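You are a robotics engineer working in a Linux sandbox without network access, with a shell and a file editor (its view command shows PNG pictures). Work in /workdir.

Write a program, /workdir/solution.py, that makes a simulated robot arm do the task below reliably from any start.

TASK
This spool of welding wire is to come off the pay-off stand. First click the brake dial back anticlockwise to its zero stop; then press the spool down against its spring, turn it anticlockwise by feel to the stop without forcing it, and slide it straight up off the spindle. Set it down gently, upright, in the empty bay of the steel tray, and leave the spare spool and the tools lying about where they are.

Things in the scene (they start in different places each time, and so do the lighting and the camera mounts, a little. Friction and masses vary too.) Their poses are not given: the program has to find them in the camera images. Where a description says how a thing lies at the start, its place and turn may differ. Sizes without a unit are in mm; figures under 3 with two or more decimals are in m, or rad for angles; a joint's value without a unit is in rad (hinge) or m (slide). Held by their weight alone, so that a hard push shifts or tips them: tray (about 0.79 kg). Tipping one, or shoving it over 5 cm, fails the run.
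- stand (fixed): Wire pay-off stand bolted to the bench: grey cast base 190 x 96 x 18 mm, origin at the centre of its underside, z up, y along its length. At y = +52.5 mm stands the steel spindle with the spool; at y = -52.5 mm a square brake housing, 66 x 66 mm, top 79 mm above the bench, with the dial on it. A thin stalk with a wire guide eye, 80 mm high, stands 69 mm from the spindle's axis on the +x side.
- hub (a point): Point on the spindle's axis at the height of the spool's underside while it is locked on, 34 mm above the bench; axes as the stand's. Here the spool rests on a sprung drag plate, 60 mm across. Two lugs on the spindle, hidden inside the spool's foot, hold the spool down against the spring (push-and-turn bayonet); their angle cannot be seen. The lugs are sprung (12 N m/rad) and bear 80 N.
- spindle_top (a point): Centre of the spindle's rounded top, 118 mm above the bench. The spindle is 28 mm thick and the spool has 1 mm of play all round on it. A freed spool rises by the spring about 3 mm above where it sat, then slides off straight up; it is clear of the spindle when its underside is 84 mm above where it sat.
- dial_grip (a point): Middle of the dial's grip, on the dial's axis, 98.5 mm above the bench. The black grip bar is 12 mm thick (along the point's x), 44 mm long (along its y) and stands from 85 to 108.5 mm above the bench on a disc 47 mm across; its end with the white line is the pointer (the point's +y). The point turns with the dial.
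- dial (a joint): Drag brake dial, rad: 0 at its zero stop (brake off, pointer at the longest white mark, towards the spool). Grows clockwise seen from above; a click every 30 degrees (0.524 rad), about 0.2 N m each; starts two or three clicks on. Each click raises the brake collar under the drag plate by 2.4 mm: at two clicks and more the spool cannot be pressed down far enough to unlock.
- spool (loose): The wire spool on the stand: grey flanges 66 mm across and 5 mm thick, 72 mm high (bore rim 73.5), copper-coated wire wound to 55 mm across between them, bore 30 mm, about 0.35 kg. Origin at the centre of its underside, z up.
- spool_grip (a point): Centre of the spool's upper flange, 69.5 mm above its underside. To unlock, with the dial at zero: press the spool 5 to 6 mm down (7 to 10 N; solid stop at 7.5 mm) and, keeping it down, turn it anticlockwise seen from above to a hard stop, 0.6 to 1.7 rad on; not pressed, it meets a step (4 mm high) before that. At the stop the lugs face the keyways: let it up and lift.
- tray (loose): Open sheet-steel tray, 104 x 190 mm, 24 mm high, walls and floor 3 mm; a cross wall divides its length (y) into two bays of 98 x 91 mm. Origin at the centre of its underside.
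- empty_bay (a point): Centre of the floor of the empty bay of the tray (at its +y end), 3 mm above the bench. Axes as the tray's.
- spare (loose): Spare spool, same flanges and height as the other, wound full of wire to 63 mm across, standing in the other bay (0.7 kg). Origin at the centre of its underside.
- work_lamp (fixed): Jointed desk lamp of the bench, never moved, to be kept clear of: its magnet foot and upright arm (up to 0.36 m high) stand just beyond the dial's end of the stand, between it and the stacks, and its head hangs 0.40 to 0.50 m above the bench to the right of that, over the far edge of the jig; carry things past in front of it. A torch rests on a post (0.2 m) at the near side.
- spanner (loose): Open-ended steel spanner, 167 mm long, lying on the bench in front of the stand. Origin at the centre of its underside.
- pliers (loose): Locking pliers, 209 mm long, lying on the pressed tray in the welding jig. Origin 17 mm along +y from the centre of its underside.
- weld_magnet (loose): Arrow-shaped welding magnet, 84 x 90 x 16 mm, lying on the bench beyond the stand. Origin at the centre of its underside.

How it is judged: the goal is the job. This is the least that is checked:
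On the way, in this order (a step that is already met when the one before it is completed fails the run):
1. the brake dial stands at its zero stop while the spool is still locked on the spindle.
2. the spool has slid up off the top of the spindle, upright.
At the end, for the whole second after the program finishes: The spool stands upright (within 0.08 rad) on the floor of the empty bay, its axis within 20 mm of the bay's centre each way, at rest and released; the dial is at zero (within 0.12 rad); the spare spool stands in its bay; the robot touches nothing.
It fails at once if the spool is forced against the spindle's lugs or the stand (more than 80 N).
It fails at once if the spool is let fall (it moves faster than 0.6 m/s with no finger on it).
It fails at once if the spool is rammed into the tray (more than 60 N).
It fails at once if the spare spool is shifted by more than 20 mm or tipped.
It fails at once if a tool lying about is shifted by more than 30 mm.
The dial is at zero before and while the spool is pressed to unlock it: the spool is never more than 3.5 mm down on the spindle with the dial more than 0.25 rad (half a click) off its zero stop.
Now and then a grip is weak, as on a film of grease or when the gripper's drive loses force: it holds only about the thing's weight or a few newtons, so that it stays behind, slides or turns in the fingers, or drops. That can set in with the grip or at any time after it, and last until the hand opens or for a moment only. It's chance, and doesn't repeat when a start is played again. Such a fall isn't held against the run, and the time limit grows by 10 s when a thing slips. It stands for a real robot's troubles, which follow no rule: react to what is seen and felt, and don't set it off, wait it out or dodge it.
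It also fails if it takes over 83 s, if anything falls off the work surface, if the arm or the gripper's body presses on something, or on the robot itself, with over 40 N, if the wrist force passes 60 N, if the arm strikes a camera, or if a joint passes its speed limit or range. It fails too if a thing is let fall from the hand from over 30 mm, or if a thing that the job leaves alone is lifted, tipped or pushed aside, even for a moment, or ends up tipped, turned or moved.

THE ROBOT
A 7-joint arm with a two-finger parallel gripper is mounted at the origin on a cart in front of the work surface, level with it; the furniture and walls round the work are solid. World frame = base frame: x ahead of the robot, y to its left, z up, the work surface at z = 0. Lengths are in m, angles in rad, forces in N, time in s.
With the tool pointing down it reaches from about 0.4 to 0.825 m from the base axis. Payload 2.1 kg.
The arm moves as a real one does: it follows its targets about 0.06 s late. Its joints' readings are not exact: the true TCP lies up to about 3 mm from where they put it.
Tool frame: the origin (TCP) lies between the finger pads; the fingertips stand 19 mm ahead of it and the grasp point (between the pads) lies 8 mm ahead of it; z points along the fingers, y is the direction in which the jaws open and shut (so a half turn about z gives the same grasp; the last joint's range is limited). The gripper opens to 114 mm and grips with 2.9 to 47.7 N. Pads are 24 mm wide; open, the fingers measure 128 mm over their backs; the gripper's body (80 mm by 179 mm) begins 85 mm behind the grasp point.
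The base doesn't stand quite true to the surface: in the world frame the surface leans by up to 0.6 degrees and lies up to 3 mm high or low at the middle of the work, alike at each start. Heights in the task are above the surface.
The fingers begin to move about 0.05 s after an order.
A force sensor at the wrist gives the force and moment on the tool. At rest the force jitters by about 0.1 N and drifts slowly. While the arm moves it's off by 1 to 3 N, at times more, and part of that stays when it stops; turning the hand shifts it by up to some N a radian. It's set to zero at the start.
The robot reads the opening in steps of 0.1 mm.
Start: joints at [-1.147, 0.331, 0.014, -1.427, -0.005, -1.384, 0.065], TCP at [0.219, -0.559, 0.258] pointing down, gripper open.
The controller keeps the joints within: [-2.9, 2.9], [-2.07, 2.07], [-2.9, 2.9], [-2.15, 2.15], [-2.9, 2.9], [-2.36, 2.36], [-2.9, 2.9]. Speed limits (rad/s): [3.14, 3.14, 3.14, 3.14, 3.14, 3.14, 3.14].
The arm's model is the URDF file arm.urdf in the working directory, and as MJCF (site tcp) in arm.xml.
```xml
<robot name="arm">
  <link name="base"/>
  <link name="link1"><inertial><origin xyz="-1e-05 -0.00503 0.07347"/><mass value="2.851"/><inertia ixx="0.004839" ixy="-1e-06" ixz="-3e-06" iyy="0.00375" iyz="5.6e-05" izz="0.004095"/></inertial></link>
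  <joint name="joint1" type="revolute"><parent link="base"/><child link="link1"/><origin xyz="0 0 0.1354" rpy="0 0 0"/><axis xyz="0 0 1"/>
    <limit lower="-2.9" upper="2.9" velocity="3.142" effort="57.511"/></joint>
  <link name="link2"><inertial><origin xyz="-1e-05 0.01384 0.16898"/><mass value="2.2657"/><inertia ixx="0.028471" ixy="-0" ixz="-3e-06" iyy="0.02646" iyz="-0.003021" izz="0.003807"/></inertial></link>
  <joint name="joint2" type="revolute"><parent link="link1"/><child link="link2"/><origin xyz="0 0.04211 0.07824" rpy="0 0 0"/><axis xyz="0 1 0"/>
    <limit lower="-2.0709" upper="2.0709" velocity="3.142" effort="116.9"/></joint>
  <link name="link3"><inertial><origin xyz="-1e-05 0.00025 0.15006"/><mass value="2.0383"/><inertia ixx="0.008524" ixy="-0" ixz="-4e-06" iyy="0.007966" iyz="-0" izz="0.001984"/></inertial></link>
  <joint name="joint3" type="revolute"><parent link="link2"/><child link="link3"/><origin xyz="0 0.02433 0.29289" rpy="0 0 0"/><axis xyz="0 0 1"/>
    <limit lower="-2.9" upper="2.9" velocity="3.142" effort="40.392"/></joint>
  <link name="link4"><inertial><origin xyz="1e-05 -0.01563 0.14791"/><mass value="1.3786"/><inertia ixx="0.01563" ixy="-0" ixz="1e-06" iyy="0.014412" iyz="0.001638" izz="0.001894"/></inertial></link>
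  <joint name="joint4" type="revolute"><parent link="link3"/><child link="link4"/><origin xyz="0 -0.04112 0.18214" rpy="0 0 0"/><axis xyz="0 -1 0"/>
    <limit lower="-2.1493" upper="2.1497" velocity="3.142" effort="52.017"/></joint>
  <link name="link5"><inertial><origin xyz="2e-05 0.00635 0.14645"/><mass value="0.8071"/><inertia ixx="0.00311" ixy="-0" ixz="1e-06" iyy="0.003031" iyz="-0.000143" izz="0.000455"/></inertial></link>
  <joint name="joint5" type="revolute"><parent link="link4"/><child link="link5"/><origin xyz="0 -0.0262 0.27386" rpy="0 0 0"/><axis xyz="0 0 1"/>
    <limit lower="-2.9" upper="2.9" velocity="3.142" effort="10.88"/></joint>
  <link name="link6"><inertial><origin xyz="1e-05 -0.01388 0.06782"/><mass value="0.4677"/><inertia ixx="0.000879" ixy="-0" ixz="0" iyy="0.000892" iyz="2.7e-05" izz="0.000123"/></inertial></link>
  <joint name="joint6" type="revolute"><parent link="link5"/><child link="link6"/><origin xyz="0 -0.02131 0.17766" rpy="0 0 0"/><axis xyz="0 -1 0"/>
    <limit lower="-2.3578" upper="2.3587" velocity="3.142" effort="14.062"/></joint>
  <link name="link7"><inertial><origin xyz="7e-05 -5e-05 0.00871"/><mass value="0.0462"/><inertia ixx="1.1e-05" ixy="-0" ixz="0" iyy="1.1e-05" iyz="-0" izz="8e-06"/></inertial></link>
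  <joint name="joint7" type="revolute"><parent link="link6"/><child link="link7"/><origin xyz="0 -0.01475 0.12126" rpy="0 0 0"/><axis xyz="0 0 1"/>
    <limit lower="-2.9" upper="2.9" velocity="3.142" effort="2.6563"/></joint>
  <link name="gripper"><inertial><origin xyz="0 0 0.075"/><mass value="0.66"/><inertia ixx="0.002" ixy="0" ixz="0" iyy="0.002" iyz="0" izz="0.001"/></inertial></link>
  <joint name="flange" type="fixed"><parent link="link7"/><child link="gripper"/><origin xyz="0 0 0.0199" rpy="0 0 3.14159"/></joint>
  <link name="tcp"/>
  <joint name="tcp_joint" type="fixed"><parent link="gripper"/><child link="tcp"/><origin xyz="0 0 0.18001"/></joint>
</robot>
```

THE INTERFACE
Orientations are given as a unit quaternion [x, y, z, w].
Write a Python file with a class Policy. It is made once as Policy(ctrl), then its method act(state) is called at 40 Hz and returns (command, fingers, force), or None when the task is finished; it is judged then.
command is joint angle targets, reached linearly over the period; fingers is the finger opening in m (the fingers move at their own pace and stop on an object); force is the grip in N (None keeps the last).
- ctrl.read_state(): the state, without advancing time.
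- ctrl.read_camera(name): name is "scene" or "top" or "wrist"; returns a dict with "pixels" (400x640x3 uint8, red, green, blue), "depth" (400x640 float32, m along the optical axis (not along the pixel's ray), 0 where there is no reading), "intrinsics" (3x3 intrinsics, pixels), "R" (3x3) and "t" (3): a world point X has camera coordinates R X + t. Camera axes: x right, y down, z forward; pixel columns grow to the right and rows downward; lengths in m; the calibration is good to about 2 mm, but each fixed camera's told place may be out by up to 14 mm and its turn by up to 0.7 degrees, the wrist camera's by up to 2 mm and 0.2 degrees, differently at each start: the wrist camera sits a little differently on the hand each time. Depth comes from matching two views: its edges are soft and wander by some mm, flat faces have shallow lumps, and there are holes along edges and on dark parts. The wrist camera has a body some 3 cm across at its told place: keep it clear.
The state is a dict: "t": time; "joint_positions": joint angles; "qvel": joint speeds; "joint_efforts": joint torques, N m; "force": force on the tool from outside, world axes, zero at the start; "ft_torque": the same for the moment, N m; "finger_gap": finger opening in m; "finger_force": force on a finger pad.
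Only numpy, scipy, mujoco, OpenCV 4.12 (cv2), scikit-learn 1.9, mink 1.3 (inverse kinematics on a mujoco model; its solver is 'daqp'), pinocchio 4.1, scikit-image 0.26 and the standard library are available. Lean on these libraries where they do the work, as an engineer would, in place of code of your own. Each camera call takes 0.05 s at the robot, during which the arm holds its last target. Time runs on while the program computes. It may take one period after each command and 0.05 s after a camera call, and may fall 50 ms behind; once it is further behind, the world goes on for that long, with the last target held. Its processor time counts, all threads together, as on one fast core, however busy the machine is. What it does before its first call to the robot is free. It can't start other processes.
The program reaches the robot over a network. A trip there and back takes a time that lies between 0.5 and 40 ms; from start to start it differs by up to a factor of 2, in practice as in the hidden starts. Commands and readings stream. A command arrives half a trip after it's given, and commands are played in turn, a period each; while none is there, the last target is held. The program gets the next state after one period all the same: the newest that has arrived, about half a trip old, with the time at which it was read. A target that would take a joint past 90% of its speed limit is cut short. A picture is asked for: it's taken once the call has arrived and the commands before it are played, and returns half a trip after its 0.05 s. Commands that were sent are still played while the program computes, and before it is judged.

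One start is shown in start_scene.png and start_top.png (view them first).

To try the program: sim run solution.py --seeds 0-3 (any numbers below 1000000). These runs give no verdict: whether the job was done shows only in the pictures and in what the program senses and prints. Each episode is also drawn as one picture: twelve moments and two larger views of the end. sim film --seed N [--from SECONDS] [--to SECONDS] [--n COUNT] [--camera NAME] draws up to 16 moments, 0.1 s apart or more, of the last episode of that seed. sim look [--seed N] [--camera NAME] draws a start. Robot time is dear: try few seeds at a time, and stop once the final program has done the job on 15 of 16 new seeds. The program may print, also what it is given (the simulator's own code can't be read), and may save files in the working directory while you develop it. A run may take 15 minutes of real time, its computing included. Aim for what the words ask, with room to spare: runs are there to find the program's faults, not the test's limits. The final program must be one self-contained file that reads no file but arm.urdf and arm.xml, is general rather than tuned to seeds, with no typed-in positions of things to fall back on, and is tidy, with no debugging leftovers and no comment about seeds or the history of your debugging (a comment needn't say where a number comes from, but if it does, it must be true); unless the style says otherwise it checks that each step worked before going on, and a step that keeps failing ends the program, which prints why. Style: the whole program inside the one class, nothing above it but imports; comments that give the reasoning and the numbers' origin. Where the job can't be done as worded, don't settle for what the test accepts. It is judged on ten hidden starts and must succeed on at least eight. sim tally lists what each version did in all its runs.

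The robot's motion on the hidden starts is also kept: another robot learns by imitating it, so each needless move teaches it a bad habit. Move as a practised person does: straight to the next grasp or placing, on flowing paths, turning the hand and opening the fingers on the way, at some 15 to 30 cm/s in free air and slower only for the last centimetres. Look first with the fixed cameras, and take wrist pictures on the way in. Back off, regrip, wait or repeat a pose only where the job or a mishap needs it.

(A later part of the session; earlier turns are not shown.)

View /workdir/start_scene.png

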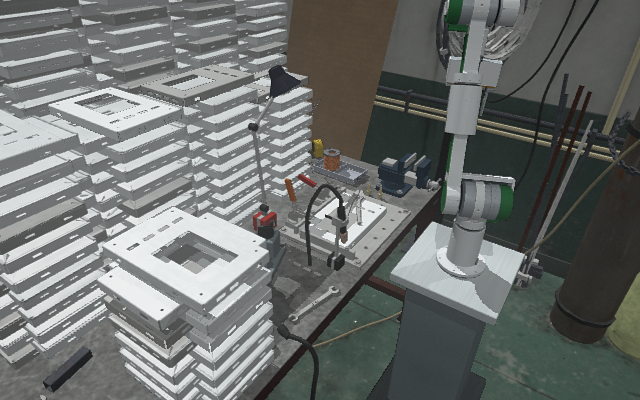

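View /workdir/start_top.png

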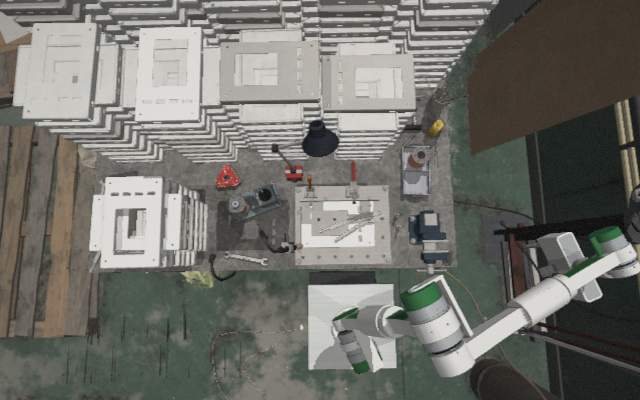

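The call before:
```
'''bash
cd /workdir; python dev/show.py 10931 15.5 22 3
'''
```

```text
15.50 follow [424.09 349.24 201.61] 1.126 e [ 2.34 -5.32  8.90] -0.012 f [-0.46 -0.31 -3.69] tq -0.02 gap 64.1 ff 35.0
15.57 follow [425.25 345.64 209.86] 1.119 e [  2.13 -12.64   6.43] -0.022 f [-1.14  0.44 -3.46] tq -0.01 gap 64.1 ff 35.0
15.65 follow [428.44 336.54 217.87] 1.103 e [  0.30 -19.13   2.21] -0.030 f [ 0.93  0.66 -2.84] tq -0.01 gap 64.1 ff 35.0
15.72 follow [430.08 321.32 222.63] 1.078 e [  0.37 -23.28  -0.87] -0.036 f [ 0.65  0.73 -2.89] tq -0.01 gap 64.1 ff 35.0
15.80 follow [431.82 301.42 224.53] 1.047 e [  0.45 -23.44  -2.79] -0.037 f [ 0.59  0.51 -2.36] tq -0.01 gap 64.1 ff 35.0
15.88 follow [433.45 280.38 224.70] 1.014 e [  0.67 -22.45  -3.98] -0.035 f [-0.19 -0.42 -3.20] tq -0.01 gap 64.1 ff 35.0
15.95 follow [435.47 259.67 223.72] 0.981 e [  0.53 -21.74  -4.60] -0.034 f [ 1.58 -0.81 -3.39] tq -0.01 gap 64.1 ff 35.0
16.02 follow [437.73 239.13 222.17] 0.948 e [  0.20 -21.18  -4.91] -0.032 f [ 0.70 -0.88 -3.50] tq -0.01 gap 64.1 ff 35.0
16.10 follow [440.06 218.67 220.32] 0.915 e [ -0.12 -20.70  -4.94] -0.031 f [-0.49 -0.01 -3.78] tq -0.01 gap 64.1 ff 35.0
16.18 follow [442.04 198.69 218.43] 0.883 e [ -0.02 -20.68  -4.84] -0.031 f [-0.72 -0.70 -4.31] tq -0.01 gap 64.1 ff 35.0
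16.25 follow [444.06 178.66 216.62] 0.852 e [  0.14 -20.61  -4.73] -0.031 f [-0.08 -0.80 -3.53] tq -0.01 gap 64.1 ff 35.0
16.32 follow [446.21 158.61 214.94] 0.820 e [  0.27 -20.52  -4.63] -0.031 f [ 0.62 -0.46 -3.06] tq -0.00 gap 64.1 ff 35.0
16.40 follow [448.44 138.60 213.36] 0.788 e [  0.43 -20.47  -4.51] -0.032 f [ 0.73 -0.90 -3.90] tq -0.01 gap 64.1 ff 35.0
16.48 follow [450.78 118.58 211.91] 0.756 e [  0.60 -20.38  -4.37] -0.032 f [-0.02 -1.12 -4.63] tq -0.01 gap 64.1 ff 35.0
16.55 follow [453.25  98.57 210.59] 0.724 e [  0.78 -20.29  -4.22] -0.032 f [ 0.06 -1.31 -4.28] tq -0.00 gap 64.1 ff 35.0
16.62 follow [455.83  78.58 209.43] 0.692 e [  0.96 -20.19  -4.05] -0.032 f [-0.23  0.02 -4.22] tq -0.00 gap 64.1 ff 35.0
16.70 follow [458.54  58.60 208.46] 0.659 e [  1.15 -20.09  -3.92] -0.033 f [-0.87 -0.50 -4.07] tq -0.00 gap 64.1 ff 35.0
16.77 follow [461.24  38.55 208.38] 0.626 e [  1.46 -19.89  -4.53] -0.033 f [-0.77 -0.90 -3.88] tq -0.00 gap 64.1 ff 35.0
16.85 follow [462.98  18.47 207.28] 0.594 e [  2.85 -19.62  -3.98] -0.034 f [ 0.32 -0.95 -3.50] tq -0.00 gap 64.1 ff 35.0
16.93 follow [463.87  -1.60 205.77] 0.560 e [  5.19 -19.35  -2.94] -0.034 f [-0.40 -0.88 -3.09] tq 0.00 gap 64.1 ff 35.0
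17.00 follow [465.19 -21.49 205.21] 0.527 e [  7.19 -19.23  -2.78] -0.035 f [-0.18 -1.26 -4.04] tq 0.01 gap 64.1 ff 35.0
17.07 follow [468.83 -41.19 204.81] 0.493 e [  6.96 -19.28  -2.74] -0.035 f [ 0.61  0.39 -3.68] tq -0.00 gap 64.1 ff 35.0
17.15 follow [473.04 -60.85 204.56] 0.459 e [  6.22 -19.35  -2.84] -0.035 f [-0.90 -0.36 -4.03] tq 0.01 gap 64.1 ff 35.0
17.23 follow [477.40 -80.49 204.25] 0.425 e [  5.38 -19.42  -2.89] -0.036 f [-0.19  0.22 -4.19] tq 0.01 gap 64.1 ff 35.0
17.30 follow [ 481.64 -100.15  203.97] 0.391 e [  4.72 -19.45  -2.98] -0.036 f [ 0.21 -0.36 -3.40] tq 0.00 gap 64.1 ff 35.0
17.38 follow [ 484.99 -119.64  203.63] 0.357 e [  4.97 -19.64  -3.08] -0.036 f [-0.24  1.09 -3.60] tq -0.00 gap 64.1 ff 35.0
17.45 follow [ 488.54 -139.10  203.20] 0.323 e [  5.04 -19.85  -3.33] -0.037 f [ 0.13 -0.14 -4.90] tq 0.01 gap 64.1 ff 35.0
17.52 follow [ 492.26 -158.54  202.61] 0.289 e [  4.97 -20.02  -3.92] -0.037 f [-0.61  0.03 -3.72] tq 0.00 gap 64.1 ff 35.0
17.60 follow [ 496.03 -177.88  201.54] 0.255 e [  4.63 -19.10  -4.72] -0.036 f [ 0.77 -0.51 -3.00] tq -0.01 gap 64.1 ff 35.0
17.68 follow [ 499.45 -196.89  199.80] 0.222 e [  4.29 -16.57  -5.61] -0.032 f [-0.44 -0.68 -3.89] tq -0.00 gap 64.1 ff 35.0
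17.75 follow [ 501.89 -215.02  197.27] 0.191 e [  4.57 -12.87  -6.66] -0.026 f [-0.80 -2.12 -5.19] tq 0.01 gap 64.1 ff 35.0
17.82 follow [ 504.04 -229.47  193.80] 0.164 e [  4.72 -10.64  -7.83] -0.022 f [ 0.04 -0.49 -3.45] tq 0.00 gap 64.1 ff 35.0
17.90 follow [ 506.94 -241.68  188.90] 0.142 e [ 3.64 -8.12 -8.75] -0.016 f [-0.42 -1.44 -3.45] tq 0.00 gap 64.1 ff 35.0
17.98 follow [ 509.09 -251.32  182.54] 0.124 e [ 2.77 -5.20 -9.20] -0.011 f [-0.84 -0.98 -3.20] tq 0.01 gap 64.1 ff 35.0
18.05 follow [ 510.61 -257.87  175.01] 0.112 e [ 1.93 -2.25 -8.63] -0.005 f [ 0.24 -1.32 -3.24] tq 0.00 gap 64.1 ff 35.0
18.12 follow [ 512.23 -261.55  168.40] 0.106 e [ 0.54  0.19 -7.86] -0.001 f [-0.43 -0.49 -3.99] tq 0.01 gap 64.1 ff 35.0
18.20 follow [ 514.48 -263.32  163.18] 0.104 e [-1.42  1.64 -6.96] 0.001 f [ 0.79 -1.36 -3.66] tq 0.01 gap 64.1 ff 35.0
18.34 follow [ 512.51 -261.87  157.83] 0.104 e [ 1.66 -0.62 -8.30] 0.000 f [ 0.14 -0.72 -2.53] tq -0.00 gap 64.1 ff 35.0
18.42 follow [ 514.19 -262.12  151.59] 0.105 e [  1.48  -1.44 -12.52] -0.000 f [-0.53 -0.68 -3.11] tq 0.00 gap 64.1 ff 35.0
18.49 follow [ 517.55 -262.88  141.02] 0.106 e [ -0.38  -1.75 -15.73] -0.002 f [ 0.04 -0.12 -3.50] tq 0.01 gap 64.1 ff 35.0
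18.57 follow [ 520.18 -263.34  127.14] 0.108 e [ -2.10  -1.94 -14.78] -0.003 f [ 0.66  0.48 -4.39] tq 0.01 gap 64.1 ff 35.0
18.64 follow [ 520.13 -263.82  113.31] 0.108 e [ -1.59  -1.79 -12.04] -0.003 f [-0.07 -0.09 -3.98] tq 0.01 gap 64.1 ff 35.0
18.72 follow [ 520.39 -264.32  101.78] 0.107 e [-1.66 -1.43 -9.71] -0.003 f [ 0.33 -0.31 -4.26] tq 0.01 gap 64.1 ff 35.0
18.79 follow [ 520.22 -264.49   92.42] 0.107 e [-1.44 -1.30 -7.67] -0.002 f [ 0.09  0.07 -3.73] tq 0.00 gap 64.1 ff 35.0
18.87 follow [ 519.90 -264.70   84.98] 0.107 e [-1.10 -1.10 -5.65] -0.002 f [ 0.24 -0.42 -4.36] tq 0.00 gap 64.1 ff 35.0
18.94 follow [ 519.62 -265.00   79.50] 0.106 e [-0.82 -0.80 -3.70] -0.001 f [-0.04 -0.10 -4.23] tq 0.01 gap 64.1 ff 35.0
19.02 place_sp [ 519.38 -265.24   75.91] 0.106 e [-0.58 -0.56 -1.86] -0.001 f [0.00 0.00 0.00] tq 0.00 gap 64.1 ff 35.0
19.09 place_sp [ 519.25 -265.45   74.11] 0.105 e [-0.45 -0.35 -1.41] -0.000 f [-0.09 -0.40  0.41] tq 0.00 gap 64.1 ff 35.0
19.17 place_sp [ 519.35 -265.69   73.01] 0.105 e [-0.55 -0.11 -1.66] -0.000 f [-0.09 -0.14  1.01] tq -0.00 gap 64.1 ff 35.0
19.24 place_sp [ 519.27 -265.76   71.73] 0.105 e [-0.47 -0.04 -1.73] -0.000 f [-0.12 -0.44  1.06] tq -0.00 gap 64.1 ff 35.0
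19.32 place_sp [ 519.13 -265.77   70.32] 0.105 e [-0.33 -0.03 -1.67] 0.000 f [ 0.16 -0.07  0.90] tq -0.01 gap 64.1 ff 35.0
19.39 place_sp [ 519.05 -265.76   68.90] 0.105 e [-0.25 -0.04 -1.59] 0.000 f [0.14 0.02 0.65] tq 0.00 gap 64.1 ff 35.0
19.47 place_sp [ 518.99 -265.74   67.48] 0.105 e [-0.19 -0.06 -1.53] 0.000 f [ 0.24 -0.10  0.91] tq 0.00 gap 64.1 ff 35.0
19.54 place_sp [ 519.23 -265.69   66.44] 0.105 e [-0.43 -0.11 -1.84] -0.001 f [0.39 0.62 2.93] tq 0.01 gap 64.1 ff 35.0
19.62 wait [ 519.16 -265.67   66.35] 0.105 e [-0.36 -0.13  0.03] 0.000 f [-0.05  0.85  6.52] tq -0.00 gap 64.1 ff 35.0
19.69 open_to [ 519.19 -265.66   66.34] 0.105 e [-0.39 -0.14  0.03] 0.000 f [0.06 0.78 6.65] tq -0.00 gap 64.1 ff 35.0
19.77 open_to [ 519.03 -265.43   66.11] 0.103 e [-0.23 -0.37  0.27] 0.002 f [0.51 1.27 4.25] tq 0.01 gap 66.3 ff 0.0
19.84 open_to [ 518.70 -266.38   66.28] 0.101 e [0.10 0.58 0.10] 0.004 f [-0.21 -0.49  4.93] tq -0.00 gap 74.5 ff 0.0
19.92 follow [ 519.23 -267.07   66.38] 0.101 e [-0.43  1.27  1.97] 0.004 f [ 0.00 -0.20  5.07] tq 0.01 gap 83.0 ff 0.0
19.99 follow [ 517.76 -266.42   66.42] 0.102 e [1.04 0.62 7.82] 0.003 f [ 0.25 -0.47  4.10] tq -0.01 gap 85.3 ff 0.0
20.07 follow [ 515.33 -265.35   70.25] 0.102 e [ 3.47 -0.45 13.82] 0.003 f [-0.11 -0.10  4.07] tq 0.00 gap 85.9 ff 0.0
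20.14 follow [ 514.86 -265.17   80.15] 0.102 e [ 3.94 -0.63 16.79] 0.002 f [0.30 0.36 4.04] tq 0.00 gap 86.0 ff 0.0
20.22 follow [ 516.55 -265.95   93.63] 0.103 e [ 2.25  0.15 14.78] 0.002 f [0.15 0.16 4.20] tq 0.00 gap 86.0 ff 0.0
20.29 follow [ 517.93 -266.49  106.11] 0.103 e [ 0.87  0.69 11.80] 0.002 f [ 0.00 -0.62  4.69] tq 0.01 gap 86.0 ff 0.0
20.37 follow [ 518.04 -266.33  116.16] 0.103 e [0.76 0.53 9.29] 0.001 f [-0.34 -0.24  4.40] tq 0.00 gap 86.0 ff 0.0
20.44 follow [ 518.31 -266.15  124.24] 0.104 e [0.49 0.35 6.78] 0.001 f [0.05 0.04 5.17] tq 0.00 gap 86.0 ff 0.0
20.52 follow [ 518.59 -265.85  130.22] 0.105 e [0.21 0.05 4.40] 0.000 f [-0.38 -0.20  4.36] tq -0.00 gap 86.0 ff 0.0
20.59 follow [ 518.71 -265.80  134.13] 0.105 e [0.09 0.00 2.09] 0.000 f [-0.00 -0.19  4.61] tq 0.00 gap 86.0 ff 0.0
```

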